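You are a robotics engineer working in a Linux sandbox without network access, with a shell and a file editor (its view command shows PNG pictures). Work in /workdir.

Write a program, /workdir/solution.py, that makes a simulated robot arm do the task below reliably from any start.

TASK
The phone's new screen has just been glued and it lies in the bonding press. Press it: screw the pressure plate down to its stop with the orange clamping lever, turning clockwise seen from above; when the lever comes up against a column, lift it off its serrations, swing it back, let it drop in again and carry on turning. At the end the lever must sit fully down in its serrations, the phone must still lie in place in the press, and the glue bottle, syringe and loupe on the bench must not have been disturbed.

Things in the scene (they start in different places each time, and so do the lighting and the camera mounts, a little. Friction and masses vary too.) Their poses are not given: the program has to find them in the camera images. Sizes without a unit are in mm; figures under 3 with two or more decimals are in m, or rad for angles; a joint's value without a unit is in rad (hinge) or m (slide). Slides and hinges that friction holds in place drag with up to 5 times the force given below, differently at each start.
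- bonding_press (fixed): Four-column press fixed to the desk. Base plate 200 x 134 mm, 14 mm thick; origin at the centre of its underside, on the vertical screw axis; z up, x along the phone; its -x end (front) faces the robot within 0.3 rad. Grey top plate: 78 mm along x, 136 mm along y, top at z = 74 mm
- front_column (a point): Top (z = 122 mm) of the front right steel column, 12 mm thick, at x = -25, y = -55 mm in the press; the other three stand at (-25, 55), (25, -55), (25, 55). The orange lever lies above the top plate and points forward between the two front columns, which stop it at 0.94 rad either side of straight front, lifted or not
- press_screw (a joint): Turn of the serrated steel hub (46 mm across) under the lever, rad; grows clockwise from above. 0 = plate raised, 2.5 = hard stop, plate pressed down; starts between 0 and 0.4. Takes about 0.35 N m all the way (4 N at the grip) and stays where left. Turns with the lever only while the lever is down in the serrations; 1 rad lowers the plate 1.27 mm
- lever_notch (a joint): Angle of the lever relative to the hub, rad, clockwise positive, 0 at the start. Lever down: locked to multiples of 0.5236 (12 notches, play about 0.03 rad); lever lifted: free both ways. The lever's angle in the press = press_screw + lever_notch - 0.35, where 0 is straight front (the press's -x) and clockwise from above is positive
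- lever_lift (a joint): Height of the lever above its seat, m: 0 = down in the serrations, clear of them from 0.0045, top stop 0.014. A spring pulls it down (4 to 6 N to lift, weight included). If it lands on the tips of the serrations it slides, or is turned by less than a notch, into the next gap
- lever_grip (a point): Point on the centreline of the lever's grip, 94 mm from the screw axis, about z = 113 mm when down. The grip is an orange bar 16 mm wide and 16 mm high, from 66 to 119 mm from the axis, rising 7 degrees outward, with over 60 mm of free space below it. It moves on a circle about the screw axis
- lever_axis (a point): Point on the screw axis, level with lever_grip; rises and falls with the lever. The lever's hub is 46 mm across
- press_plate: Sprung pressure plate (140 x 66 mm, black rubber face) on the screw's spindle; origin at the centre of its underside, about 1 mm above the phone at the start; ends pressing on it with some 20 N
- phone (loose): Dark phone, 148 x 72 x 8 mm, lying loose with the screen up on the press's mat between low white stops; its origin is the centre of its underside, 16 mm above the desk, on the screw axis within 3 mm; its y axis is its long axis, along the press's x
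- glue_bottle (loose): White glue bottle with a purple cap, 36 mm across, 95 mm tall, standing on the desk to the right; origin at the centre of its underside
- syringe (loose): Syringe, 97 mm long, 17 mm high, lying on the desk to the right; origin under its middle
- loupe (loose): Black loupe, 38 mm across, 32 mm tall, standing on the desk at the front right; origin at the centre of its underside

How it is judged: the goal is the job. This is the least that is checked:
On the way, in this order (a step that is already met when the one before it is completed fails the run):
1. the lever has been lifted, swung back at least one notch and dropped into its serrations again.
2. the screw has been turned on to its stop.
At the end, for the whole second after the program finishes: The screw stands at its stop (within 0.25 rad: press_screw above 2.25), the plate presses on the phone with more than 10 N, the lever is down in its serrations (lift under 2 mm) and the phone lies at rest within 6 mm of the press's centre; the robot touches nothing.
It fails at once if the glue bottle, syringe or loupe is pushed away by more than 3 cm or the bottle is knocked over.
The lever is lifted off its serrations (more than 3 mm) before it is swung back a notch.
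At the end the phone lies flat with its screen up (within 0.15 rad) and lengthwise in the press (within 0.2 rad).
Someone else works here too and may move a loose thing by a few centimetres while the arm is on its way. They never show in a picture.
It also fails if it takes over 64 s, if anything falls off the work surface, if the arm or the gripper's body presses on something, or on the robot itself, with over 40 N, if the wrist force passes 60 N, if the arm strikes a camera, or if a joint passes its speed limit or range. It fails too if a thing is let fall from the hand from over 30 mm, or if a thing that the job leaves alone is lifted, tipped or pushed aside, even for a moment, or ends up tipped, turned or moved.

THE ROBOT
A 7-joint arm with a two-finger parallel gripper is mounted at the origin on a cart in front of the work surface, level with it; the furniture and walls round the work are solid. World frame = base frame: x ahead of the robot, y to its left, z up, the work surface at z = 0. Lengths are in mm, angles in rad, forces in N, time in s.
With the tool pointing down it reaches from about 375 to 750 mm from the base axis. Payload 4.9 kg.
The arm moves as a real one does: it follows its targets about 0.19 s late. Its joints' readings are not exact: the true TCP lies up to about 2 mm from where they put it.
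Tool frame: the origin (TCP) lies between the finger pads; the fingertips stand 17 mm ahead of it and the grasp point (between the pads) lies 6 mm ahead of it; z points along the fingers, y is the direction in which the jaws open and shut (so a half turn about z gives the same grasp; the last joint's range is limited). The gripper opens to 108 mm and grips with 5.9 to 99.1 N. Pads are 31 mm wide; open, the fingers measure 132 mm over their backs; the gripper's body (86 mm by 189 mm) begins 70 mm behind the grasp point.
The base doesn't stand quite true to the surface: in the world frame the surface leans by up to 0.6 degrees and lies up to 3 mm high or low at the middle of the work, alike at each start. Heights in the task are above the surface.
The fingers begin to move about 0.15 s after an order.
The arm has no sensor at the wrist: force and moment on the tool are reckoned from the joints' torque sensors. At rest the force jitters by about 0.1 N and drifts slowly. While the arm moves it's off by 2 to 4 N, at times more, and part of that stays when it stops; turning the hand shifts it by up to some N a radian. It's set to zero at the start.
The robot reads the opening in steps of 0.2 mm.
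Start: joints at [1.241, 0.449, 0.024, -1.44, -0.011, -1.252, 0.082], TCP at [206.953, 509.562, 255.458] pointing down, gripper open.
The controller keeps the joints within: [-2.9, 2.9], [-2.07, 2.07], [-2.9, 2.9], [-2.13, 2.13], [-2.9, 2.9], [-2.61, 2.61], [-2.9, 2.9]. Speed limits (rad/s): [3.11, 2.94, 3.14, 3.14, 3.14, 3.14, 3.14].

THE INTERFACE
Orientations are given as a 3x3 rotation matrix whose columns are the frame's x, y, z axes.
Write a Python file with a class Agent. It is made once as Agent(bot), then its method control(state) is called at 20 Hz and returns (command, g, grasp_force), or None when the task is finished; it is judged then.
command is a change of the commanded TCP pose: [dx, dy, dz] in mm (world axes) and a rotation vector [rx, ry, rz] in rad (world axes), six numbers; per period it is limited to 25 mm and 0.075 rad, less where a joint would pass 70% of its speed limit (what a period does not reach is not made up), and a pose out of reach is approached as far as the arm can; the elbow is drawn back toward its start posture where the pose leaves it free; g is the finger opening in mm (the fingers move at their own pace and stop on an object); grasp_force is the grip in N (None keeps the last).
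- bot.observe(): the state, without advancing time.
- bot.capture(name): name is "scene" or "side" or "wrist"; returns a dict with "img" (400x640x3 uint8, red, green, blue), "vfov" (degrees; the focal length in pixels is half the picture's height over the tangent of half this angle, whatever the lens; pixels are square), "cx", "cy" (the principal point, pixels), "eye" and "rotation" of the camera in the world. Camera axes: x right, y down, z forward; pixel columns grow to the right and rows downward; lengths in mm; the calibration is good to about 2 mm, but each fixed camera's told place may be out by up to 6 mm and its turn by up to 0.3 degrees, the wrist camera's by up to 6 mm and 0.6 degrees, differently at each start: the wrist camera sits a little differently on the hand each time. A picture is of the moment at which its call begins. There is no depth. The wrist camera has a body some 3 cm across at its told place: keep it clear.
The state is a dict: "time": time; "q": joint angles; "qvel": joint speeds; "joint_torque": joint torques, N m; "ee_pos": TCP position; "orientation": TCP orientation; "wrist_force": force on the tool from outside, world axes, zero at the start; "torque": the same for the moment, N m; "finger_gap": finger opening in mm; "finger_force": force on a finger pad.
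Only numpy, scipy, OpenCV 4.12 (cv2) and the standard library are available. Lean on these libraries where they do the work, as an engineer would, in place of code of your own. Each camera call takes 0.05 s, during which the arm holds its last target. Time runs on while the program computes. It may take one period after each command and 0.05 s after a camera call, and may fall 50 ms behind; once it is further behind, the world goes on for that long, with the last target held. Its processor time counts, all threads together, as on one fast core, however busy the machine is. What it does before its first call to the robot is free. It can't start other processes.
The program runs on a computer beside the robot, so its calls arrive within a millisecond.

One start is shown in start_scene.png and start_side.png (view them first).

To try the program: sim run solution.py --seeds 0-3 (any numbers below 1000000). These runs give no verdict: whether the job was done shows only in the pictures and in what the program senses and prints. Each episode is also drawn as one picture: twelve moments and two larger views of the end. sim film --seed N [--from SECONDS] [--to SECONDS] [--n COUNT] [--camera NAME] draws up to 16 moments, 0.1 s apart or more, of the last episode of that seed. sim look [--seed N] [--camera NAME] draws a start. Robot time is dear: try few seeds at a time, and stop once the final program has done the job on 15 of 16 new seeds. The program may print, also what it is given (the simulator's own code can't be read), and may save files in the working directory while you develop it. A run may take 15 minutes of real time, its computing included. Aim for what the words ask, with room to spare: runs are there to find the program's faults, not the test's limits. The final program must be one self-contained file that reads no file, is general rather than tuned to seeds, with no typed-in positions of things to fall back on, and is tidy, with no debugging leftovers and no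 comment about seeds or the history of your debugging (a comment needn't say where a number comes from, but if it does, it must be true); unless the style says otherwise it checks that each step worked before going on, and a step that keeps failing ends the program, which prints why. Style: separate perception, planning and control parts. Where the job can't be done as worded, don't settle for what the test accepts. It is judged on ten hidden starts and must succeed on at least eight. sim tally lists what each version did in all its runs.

View /workdir/start_scene.png

View /workdir/start_side.png

```bash
cd /workdir; ls -la; sim --help; nproc; python3 -V
```

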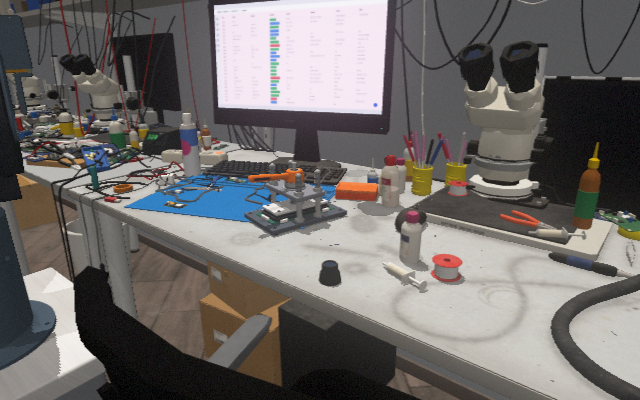

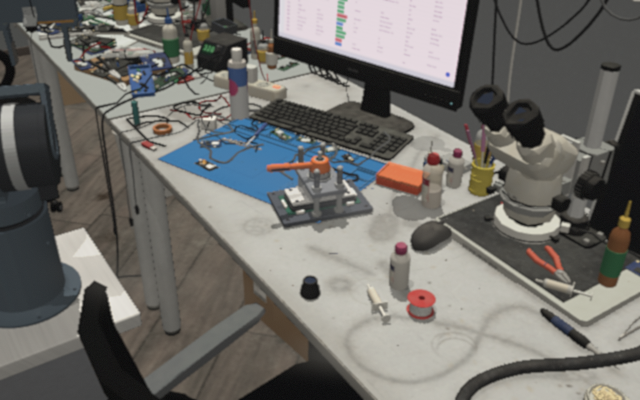

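```text
total 784
drwxr-xr-x  3 agent agent   4096 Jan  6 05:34 .
drwxr-xr-x 23 root  root    4096 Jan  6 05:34 ..
drwxr-xr-x  2 agent agent   4096 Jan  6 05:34 pics
-rw-r--r--  1 agent agent 436246 Jan  1  1970 start_scene.png
-rw-r--r--  1 agent agent 350357 Jan  1  1970 start_side.png
usage: sim [-h] {run,look,film,tally} ...

positional arguments:
  {run,look,film,tally}

options:
  -h, --help            show this help message and exit
4
Python 3.13.15
```

```bash
cd /workdir; for c in run look film tally; do sim $c --help; done; ls pics; sim look --seed 0 --camera wrist; python3 -c "import matplotlib; print(1)"
```

```text
usage: sim run [-h] [--seeds SEEDS] [--film] program

positional arguments:
  program

options:
  -h, --help     show this help message and exit
  --seeds SEEDS
  --film
usage: sim look [-h] [--seed SEED] [--camera CAMERA]

options:
  -h, --help       show this help message and exit
  --seed SEED
  --camera CAMERA
usage: sim film [-h] [--seed SEED] [--from START] [--to STOP] [--n N]
                [--camera CAMERA]

options:
  -h, --help       show this help message and exit
  --seed SEED
  --from START
  --to STOP
  --n N
  --camera CAMERA
usage: sim tally [-h] [program]

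positional arguments:
  program

options:
  -h, --help  show this help message and exit
picture: /workdir/pics/look_1.png
Traceback (most recent call last):
  File "<string>", line 1, in <module>
    import matplotlib; print(1)
    ^^^^^^^^^^^^^^^^^
ModuleNotFoundError: No module named 'matplotlib'
```

View /workdir/pics/look_1.png

```bash
cd /workdir; mkdir -p dev; cat > dev/p0.py <<'E'
import numpy as np, cv2, pickle, time
class Agent:
    def __init__(s,bot):
        s.bot=bot
    def control(s,st):
        d={n:s.bot.capture(n) for n in ("scene","side","wrist")}
        np.set_printoptions(precision=3,suppress=True)
        print(st)
        for n in d: print(n,{k:v for k,v in d[n].items() if k!='img'})
        pickle.dump((st,d),open('/workdir/dev/s_%d.pkl'%int(abs(d['scene']['eye'][0])*1000),'wb'))
        return None
E
sim run dev/p0.py --seeds 0-3; ls dev
```

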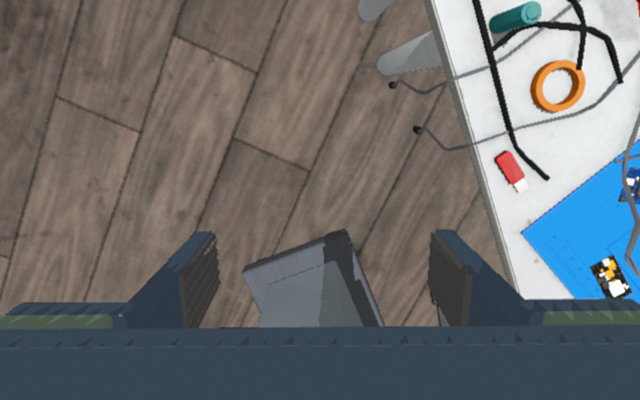

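```text
seed 0: ran (1.45 s)
  peaks (forces smoothed over 0.04 s; joint_speed as a share of its limit): {'wrist_N': 0.03, 'joint_speed': 0.0}
  printed:
    {'time': 0.0, 'q': array([ 1.241,  0.45 ,  0.024, -1.44 , -0.011, -1.252,  0.082]), 'qvel': array([-0.001, -0.   , -0.001, -0.   ,  0.   ,  0.002,  0.   ]), 'joint_torque': array([ -0.357, -39.831,  -2.178,  16.527,  -0.891,   0.008,   0.005]), 'ee_pos': array([206.878, 509.519, 255.103]), 'orientation': array([[ 0.376,  0.926, -0.   ],
           [ 0.926, -0.376, -0.001],
           [-0.001, -0.   , -1.   ]]), 'wrist_force': array([0., 0., 0.]), 'torque': array([-0.002, -0.002, -0.004]), 'finger_force': 0.0, 'finger_gap': 107.59}
    scene {'vfov': 49.728710540628995, 'cx': 311.8062282018256, 'cy': 196.56064710884823, 'eye': array([ -86.687, -666.264,  357.818]), 'rotation': array([[ 0.64 , -0.263,  0.722],
           [-0.767, -0.173,  0.618],
           [-0.037, -0.949, -0.312]])}
    side {'vfov': 32.925173779957085, 'cx': 316.37234883314363, 'cy': 192.4986879921764, 'eye': array([ -120.775, -1066.992,   777.129]), 'rotation': array([[ 0.809, -0.323,  0.49 ],
           [-0.586, -0.405,  0.701],
           [-0.028, -0.855, -0.518]])}
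    wrist {'vfov': 53.62068496026102, 'cx': 321.28372902944466, 'cy': 194.82931554911872, 'eye': array([237.977, 583.977, 427.478]), 'rotation': array([[ 0.927, -0.363, -0.1  ],
           [-0.376, -0.893, -0.247],
           [ 0.   ,  0.266, -0.964]])}
seed 1: ran (1.45 s)
  peaks (forces smoothed over 0.04 s; joint_speed as a share of its limit): {'wrist_N': 0.03, 'joint_speed': 0.0}
  printed:
    {'time': 0.0, 'q': array([ 1.241,  0.45 ,  0.024, -1.44 , -0.011, -1.252,  0.082]), 'qvel': array([-0.001,  0.   ,  0.001,  0.   ,  0.   ,  0.001,  0.001]), 'joint_torque': array([ -0.356, -39.825,  -2.176,  16.534,  -0.886,   0.01 ,   0.005]), 'ee_pos': array([206.884, 509.529, 255.074]), 'orientation': array([[ 0.376,  0.927, -0.   ],
           [ 0.927, -0.376, -0.001],
           [-0.001, -0.   , -1.   ]]), 'wrist_force': array([0., 0., 0.]), 'torque': array([ 0.004, -0.008,  0.002]), 'finger_force': 0.0, 'finger_gap': 107.59}
    scene {'vfov': 49.728710540628995, 'cx': 311.8062282018256, 'cy': 196.56064710884823, 'eye': array([ -70.493, -647.883,  360.371]), 'rotation': array([[ 0.642, -0.248,  0.725],
           [-0.766, -0.195,  0.612],
           [-0.01 , -0.949, -0.315]])}
    side {'vfov': 32.925173779957085, 'cx': 316.37234883314363, 'cy': 192.4986879921764, 'eye': array([ -102.995, -1062.028,   800.186]), 'rotation': array([[ 0.816, -0.327,  0.476],
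           [-0.577, -0.438,  0.689],
           [-0.016, -0.837, -0.546]])}
    wrist {'vfov': 53.62068496026102, 'cx': 321.28372902944466, 'cy': 194.82931554911872, 'eye': array([237.978, 583.976, 427.476]), 'rotation': array([[ 0.927, -0.363, -0.1  ],
           [-0.376, -0.893, -0.247],
           [ 0.   ,  0.266, -0.964]])}
seed 2: ran (1.45 s)
  peaks (forces smoothed over 0.04 s; joint_speed as a share of its limit): {'wrist_N': 0.03, 'joint_speed': 0.0}
  printed:
    {'time': 0.0, 'q': array([ 1.241,  0.45 ,  0.024, -1.44 , -0.011, -1.252,  0.082]), 'qvel': array([ 0.   ,  0.   ,  0.001, -0.001,  0.   ,  0.001,  0.   ]), 'joint_torque': array([ -0.357, -39.831,  -2.184,  16.527,  -0.889,   0.009,  -0.001]), 'ee_pos': array([206.868, 509.566, 255.085]), 'orientation': array([[ 0.376,  0.927, -0.   ],
           [ 0.927, -0.376, -0.001],
           [-0.001, -0.   , -1.   ]]), 'wrist_force': array([0., 0., 0.]), 'torque': array([ 0.001,  0.005, -0.003]), 'finger_force': 0.0, 'finger_gap': 107.59}
    scene {'vfov': 49.728710540628995, 'cx': 311.8062282018256, 'cy': 196.56064710884823, 'eye': array([ -91.278, -666.575,  366.449]), 'rotation': array([[ 0.644, -0.25 ,  0.723],
           [-0.765, -0.206,  0.61 ],
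           [-0.003, -0.946, -0.324]])}
    side {'vfov': 32.925173779957085, 'cx': 316.37234883314363, 'cy': 192.4986879921764, 'eye': array([  -97.958, -1067.075,   795.224]), 'rotation': array([[ 0.821, -0.31 ,  0.48 ],
           [-0.571, -0.408,  0.712],
           [-0.025, -0.859, -0.512]])}
    wrist {'vfov': 53.62068496026102, 'cx': 321.28372902944466, 'cy': 194.82931554911872, 'eye': array([237.988, 583.976, 427.476]), 'rotation': array([[ 0.927, -0.363, -0.1  ],
           [-0.376, -0.893, -0.247],
           [ 0.   ,  0.266, -0.964]])}
seed 3: ran (1.45 s)
  peaks (forces smoothed over 0.04 s; joint_speed as a share of its limit): {'wrist_N': 0.03, 'joint_speed': 0.0}
  printed:
    {'time': 0.0, 'q': array([ 1.241,  0.45 ,  0.024, -1.44 , -0.011, -1.252,  0.082]), 'qvel': array([-0.   ,  0.001, -0.   , -0.001, -0.   , -0.   ,  0.   ]), 'joint_torque': array([ -0.351, -39.828,  -2.181,  16.522,  -0.889,   0.012,   0.006]), 'ee_pos': array([206.869, 509.539, 255.085]), 'orientation': array([[ 0.376,  0.926, -0.   ],
           [ 0.926, -0.376, -0.001],
           [-0.001, -0.   , -1.   ]]), 'wrist_force': array([0., 0., 0.]), 'torque': array([-0.002, -0.003, -0.005]), 'finger_force': 0.0, 'finger_gap': 107.59}
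    scene {'vfov': 49.728710540628995, 'cx': 311.8062282018256, 'cy': 196.56064710884823, 'eye': array([ -81.689, -654.904,  370.646]), 'rotation': array([[ 0.667, -0.222,  0.711],
           [-0.745, -0.223,  0.629],
           [ 0.019, -0.949, -0.314]])}
    side {'vfov': 32.925173779957085, 'cx': 316.37234883314363, 'cy': 192.4986879921764, 'eye': array([ -121.033, -1069.528,   792.115]), 'rotation': array([[ 0.827, -0.281,  0.486],
           [-0.562, -0.444,  0.698],
           [ 0.019, -0.851, -0.525]])}
    wrist {'vfov': 53.62068496026102, 'cx': 321.28372902944466, 'cy': 194.82931554911872, 'eye': array([237.98 , 583.977, 427.476]), 'rotation': array([[ 0.927, -0.363, -0.1  ],
           [-0.376, -0.893, -0.247],
           [ 0.   ,  0.266, -0.964]])}
4 run
p0.py
s_70493.pkl
s_81688.pkl
s_86686.pkl
s_91277.pkl
```

```bash
cd /workdir; cat > dev/v0.py <<'E'
import pickle,glob,cv2,numpy as np
rows=[]
for f in ['86686','70493','91277','81688']:
    st,d=pickle.load(open(f'dev/s_{f}.pkl','rb'))
    r=[]
    for n in ('scene','side'):
        r.append(cv2.resize(d[n]['img'][130:260,200:460,::-1],None,fx=3,fy=3,interpolation=cv2.INTER_CUBIC))
    rows.append(np.hstack(r))
cv2.imwrite('dev/o.png',np.vstack(rows))
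st,d=pickle.load(open(f'dev/s_86686.pkl','rb'))
def ray(c,u,v):
    f=200/np.tan(np.radians(c['vfov']/2)); return c['rotation']@np.array([(u-c['cx'])/f,(v-c['cy'])/f,1])
for n,u,v,z in (('scene',296,174,120),('side',320,161,120),('side',400,290,0),('side',310,295,0),('side',400,180,20),('side',238,120,0),('side',455,100,150),('side',432,207,0)):
    c=d[n];r=ray(c,u,v);print(c['eye']+r*(z-c['eye'][2])/r[2])
R=st['orientation'];print(R.T@(d['wrist']['eye']-st['ee_pos']),R.T@d['wrist']['rotation'])
E
python3 dev/v0.py
```

View /workdir/dev/o.png

```text
[561.08506022 -70.4878706  120.        ]
[579.4768021  -81.32237881 120.        ]
[ 534.64457421 -378.95388157    0.        ]
[ 399.87652791 -291.5888385     0.        ]
[ 772.12109786 -113.66779054   20.        ]
[6.71270407e+02 4.26634990e+02 1.13686838e-13]
[958.89042777 -85.16622038 150.        ]
[ 772.09093905 -215.69042519    0.        ]
[  80.5440303     0.78239825 -172.44252024] [[ 2.34529459e-04 -9.64230076e-01 -2.65066608e-01]
 [ 9.99999821e-01  8.00703924e-05  5.93523033e-04]
 [-5.51068771e-04 -2.65066699e-01  9.64229921e-01]]
```

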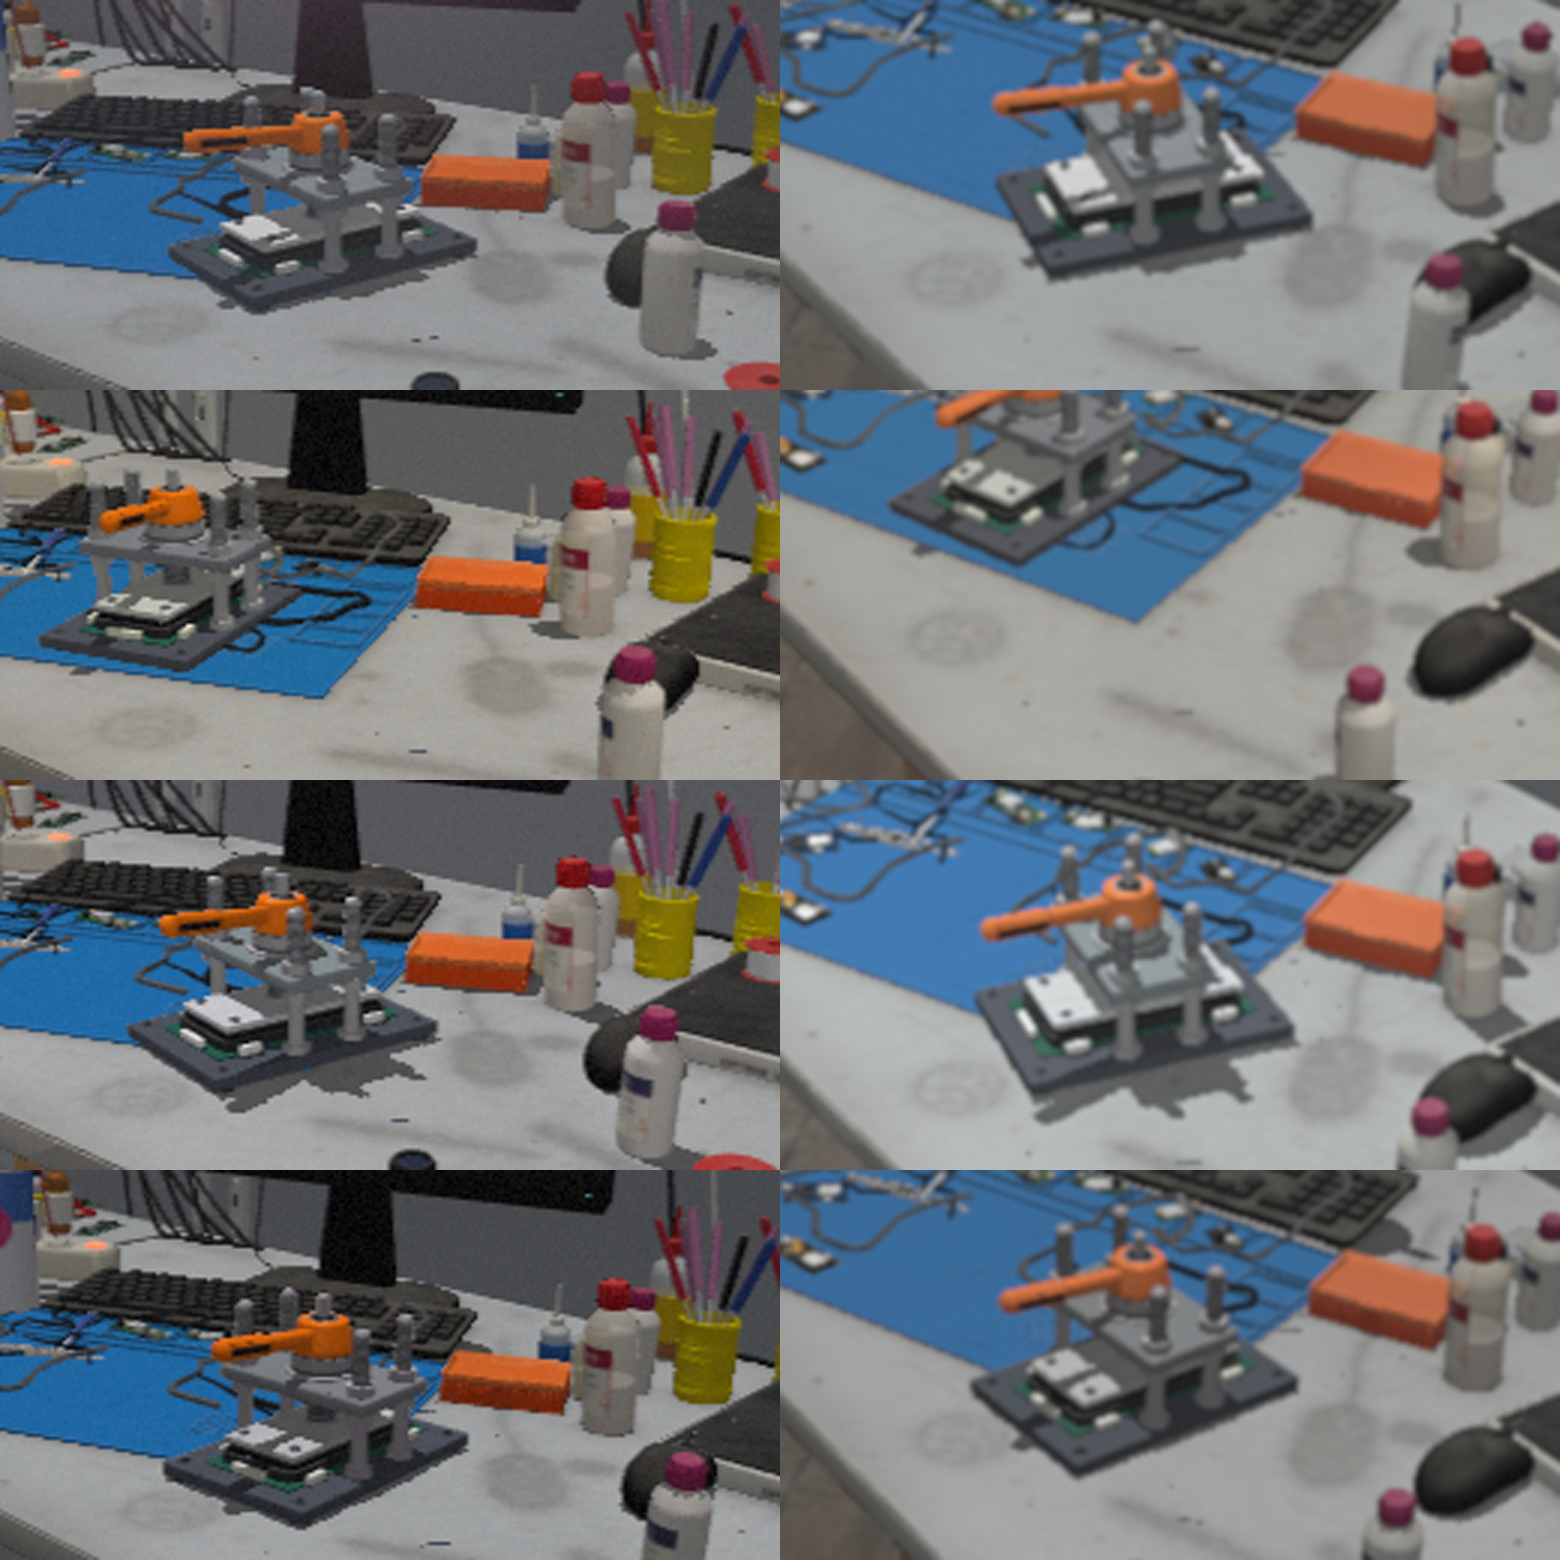

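```bash
cd /workdir; cat > dev/v1.py <<'E'
import pickle,glob,cv2,numpy as np
np.set_printoptions(precision=1,suppress=True)
def back(c,uv,z):
    f=200/np.tan(np.radians(c['vfov']/2)); r=np.c_[(uv[:,0]-c['cx'])/f,(uv[:,1]-c['cy'])/f,np.ones(len(uv))]@c['rotation'].T
    return c['eye']+r*((z-c['eye'][2])/r[:,2])[:,None]
rows=[]
for f in ['86686','70493','91277','81688']:
    st,d=pickle.load(open(f'dev/s_{f}.pkl','rb'))
    r=[]
    for n in ('scene','side'):
        c=d[n];hsv=cv2.cvtColor(c['img'],cv2.COLOR_RGB2HSV)
        m=cv2.inRange(hsv,(5,130,90),(20,255,255))
        N,l,s,ce=cv2.connectedComponentsWithStats(m)
        for i in range(1,N):
            if s[i,4]<60: continue
            v,u=np.nonzero(l==i);P=back(c,np.c_[u,v],110)
            print(f,n,s[i],P.mean(0),np.sqrt(np.linalg.eigvalsh(np.cov(P[:,:2].T))),np.percentile(hsv[l==i],[10,50,90],axis=0).T.ravel())
        im=c['img'][:,:,::-1].copy();im[m>0]=(0,255,0);r.append(im)
    rows.append(np.hstack(r))
cv2.imwrite('dev/o.png',np.vstack(rows))
E
python3 dev/v1.py
```

View /workdir/dev/o.png

```text
86686 scene [592 165  16   9 103] [ 954.9 -561.4  110. ] [ 6.9 19.1] [ 13.   14.   14.8 174.  185.  196.   91.   96.  100. ]
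86686 scene [261 167  55  14 374] [578.5 -37.6 110. ] [24.2 34.3] [ 10.   11.   12.  162.  188.  205.  117.  143.  198.7]
86686 scene [341 182  42  18 661] [ 569.  -230.6  110. ] [22.1 30.6] [  5.   9.  10. 161. 176. 190. 109. 133. 195.]
86686 scene [118 185  18   9  73] [313.3 178.5 110. ] [ 9.5 14.6] [ 12.   13.   13.  151.4 162.  172.   90.2 106.  139.8]
86686 scene [507 208  42  17 305] [ 597.3 -517.4  110. ] [13.1 16.2] [  5.   6.   7. 159. 177. 187. 107. 144. 173.]
86686 side [147 126  17   9  66] [383.1 290.1 110. ] [11.7 14.4] [ 12.   13.   14.  135.  147.5 161.   90.  107.  138.5]
86686 side [272 151  61  17 400] [570.8 -49.7 110. ] [11.6 37.2] [ 10.  11.  11. 148. 169. 173. 123. 148. 207.]
86686 side [373 155  46  30 973] [ 689.3 -190.6  110. ] [22.8 28.7] [  6.   9.   9. 150. 157. 172. 107. 188. 194.]
86686 side [610 207  17  13 152] [ 887.2 -554.2  110. ] [ 7. 10.] [ 12.   13.   13.  135.  137.  140.   91.   95.   99.9]
86686 side [526 230  36  26 310] [ 714.4 -532.9  110. ] [14.9 18. ] [  5.   5.   6. 134. 144. 152. 114. 158. 173.]
70493 scene [ 4 67 22  3 66] [ 3453.7 11195.2   110. ] [121.2 900. ] [ 18.   19.   19.  167.5 196.  209.   97.5 109.  112. ]
70493 scene [ 35 159  27   7  95] [307.6 529.2 110. ] [ 8.5 29.9] [ 15.   16.   16.  130.4 135.  142.  104.  108.  115.8]
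70493 scene [233 162  35  16 301] [571.9  71.  110. ] [19.3 31.7] [ 12.  13.  14. 186. 236. 250. 122. 182. 223.]
70493 scene [ 13 173  15  13 104] [205.7 406.5 110. ] [ 4.8 33. ] [ 16.  17.  18. 134. 143. 148. 114. 135. 138.]
70493 scene [598 175  15  26 273] [ 899.7 -568.6  110. ] [ 5.7 50.6] [ 13.   14.   14.  183.  193.  203.8  92.   99.  120. ]
70493 scene [112 184  19   9 138] [313.1 171.7 110. ] [ 9.2 16.4] [ 13.   15.   16.  181.  221.  246.  106.  119.  159.3]
70493 scene [338 185  45  21 738] [ 569.3 -225.9  110. ] [22.2 30.4] [  7.   10.   10.  185.  208.  235.  133.  154.5 219. ]
70493 scene [508 217  43  19 346] [ 601. -510.  110.] [13.3 16. ] [  6.   6.   7. 164. 190. 203. 111. 142. 186.]
70493 scene [590 227  14  11 116] [ 636.2 -591.2  110. ] [ 4.  13.1] [ 13.  14.  15. 174. 186. 195.  93.  97. 103.]
70493 scene [244 286  16  12  65] [ 208.3 -323.3  110. ] [4.7 5.6] [ 15.  16.  17. 130. 132. 135. 105. 107. 110.]
70493 scene [ 198  297   92  101 2419] [ 146.1 -376.   110. ] [19.3 43. ] [ 15.  16.  17. 130. 134. 140.  91.  94. 137.]
70493 side [149 111  17  10 108] [392.5 288.3 110. ] [11.1 15.5] [ 12.   12.   13.  140.7 152.  168.  101.7 117.  145.6]
70493 side [253 118  42  24 364] [574.6  67.1 110. ] [12.6 32.5] [ 10.   10.   11.  151.  172.  174.  140.  178.  216.7]
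70493 side [ 374  144   47   32 1014] [ 701.7 -190.1  110. ] [23.1 28.8] [  5.   8.   9. 155. 161. 176. 120. 197. 206.]
70493 side [614 204  15  25 271] [ 883.7 -571.   110. ] [ 5.9 20.6] [ 12.  12.  13. 140. 143. 146.  91.  99. 118.]
70493 side [526 224  36  28 335] [ 727.6 -534.1  110. ] [15.2 18.3] [  5.   5.   5. 136. 148. 155. 108. 158. 179.]
91277 scene [253 167  51  15 365] [546.5 -41.2 110. ] [22.2 32.2] [ 12.   13.   14.  179.4 232.  244.6 118.  157.  213.2]
91277 scene [580 173  18  24 259] [ 901.9 -560.3  110. ] [ 7.1 47.8] [ 13.   13.   14.  178.  188.  198.2  91.   96.  113. ]
91277 scene [114 178  18   9 115] [306.2 178.2 110. ] [ 8.6 16.4] [ 13.   15.   15.  173.8 215.  239.   97.  109.  149.8]
91277 scene [335 181  43  20 701] [ 565.2 -224.7  110. ] [22.3 31. ] [  7.  10.  10. 180. 205. 235. 127. 143. 216.]
91277 scene [498 213  40  18 309] [ 595.  -510.7  110. ] [13.1 16.2] [  5.    6.    7.  164.8 187.  201.  112.8 158.  195. ]
91277 scene [577 223  13  10  91] [ 629.8 -593.   110. ] [ 3.6 12.6] [ 12.  13.  14. 170. 181. 190.  91.  94.  98.]
91277 side [151 133  17  10 105] [395.7 312.  110. ] [11.1 15.2] [ 12.   13.   14.  135.  151.  164.6  98.  112.  150.2]
91277 side [268 164  59  19 403] [564.3 -33.  110. ] [11.5 36.2] [ 10.  11.  11. 149. 170. 173. 134. 159. 224.]
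91277 side [376 164  45  31 992] [ 709.7 -171.8  110. ] [23.  29.5] [  6.   9.   9. 150. 157. 173. 121. 209. 217.]
91277 side [611 221  18  26 312] [ 892.7 -552.9  110. ] [ 6.8 21.7] [ 13.  13.  13. 135. 138. 141.  92.  97. 109.]
91277 side [528 243  36  27 316] [ 735.8 -520.   110. ] [15.4 18.4] [  5.    5.    5.  135.  144.  152.  123.5 177.  197. ]
91277 side [606 273  12   8  64] [ 771.9 -617.9  110. ] [3.6 6.2] [ 12.  13.  13. 132. 134. 137.  92.  95.  97.]
81688 scene [271 177  47  17 409] [539.4 -66.4 110. ] [20.5 31.6] [ 12.   13.   13.  189.8 233.  247.  107.  151.  219. ]
81688 scene [347 190  43  21 715] [ 570.2 -221.4  110. ] [22.2 30.1] [  7.  10.  11. 187. 205. 232. 101. 134. 206.]
81688 scene [603 190  16  11 106] [ 951.6 -555.5  110. ] [ 6.6 19. ] [ 13.  14.  14. 177. 186. 197.  91.  96. 102.]
81688 scene [514 228  43  19 318] [ 606.7 -507.2  110. ] [13.4 16.1] [  5.    6.    7.  165.7 185.  200.  100.7 142.5 178. ]
81688 side [274 155  55  22 419] [548.8 -68.3 110. ] [12.2 33.9] [  9.   10.   10.  149.8 172.  175.  117.  156.  211. ]
81688 side [377 157  46  32 965] [ 698.6 -190.   110. ] [22.9 28.8] [  6.   9.   9. 152. 158. 173. 101. 188. 192.]
81688 side [611 224  16  11 127] [ 900.  -555.1  110. ] [6.6 9. ] [ 12.  13.  13. 137. 140. 142.  91.  95.  99.]
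81688 side [526 241  34  27 301] [ 726.2 -532.   110. ] [15.2 18. ] [  5.   5.   5. 135. 145. 153. 106. 152. 170.]
```

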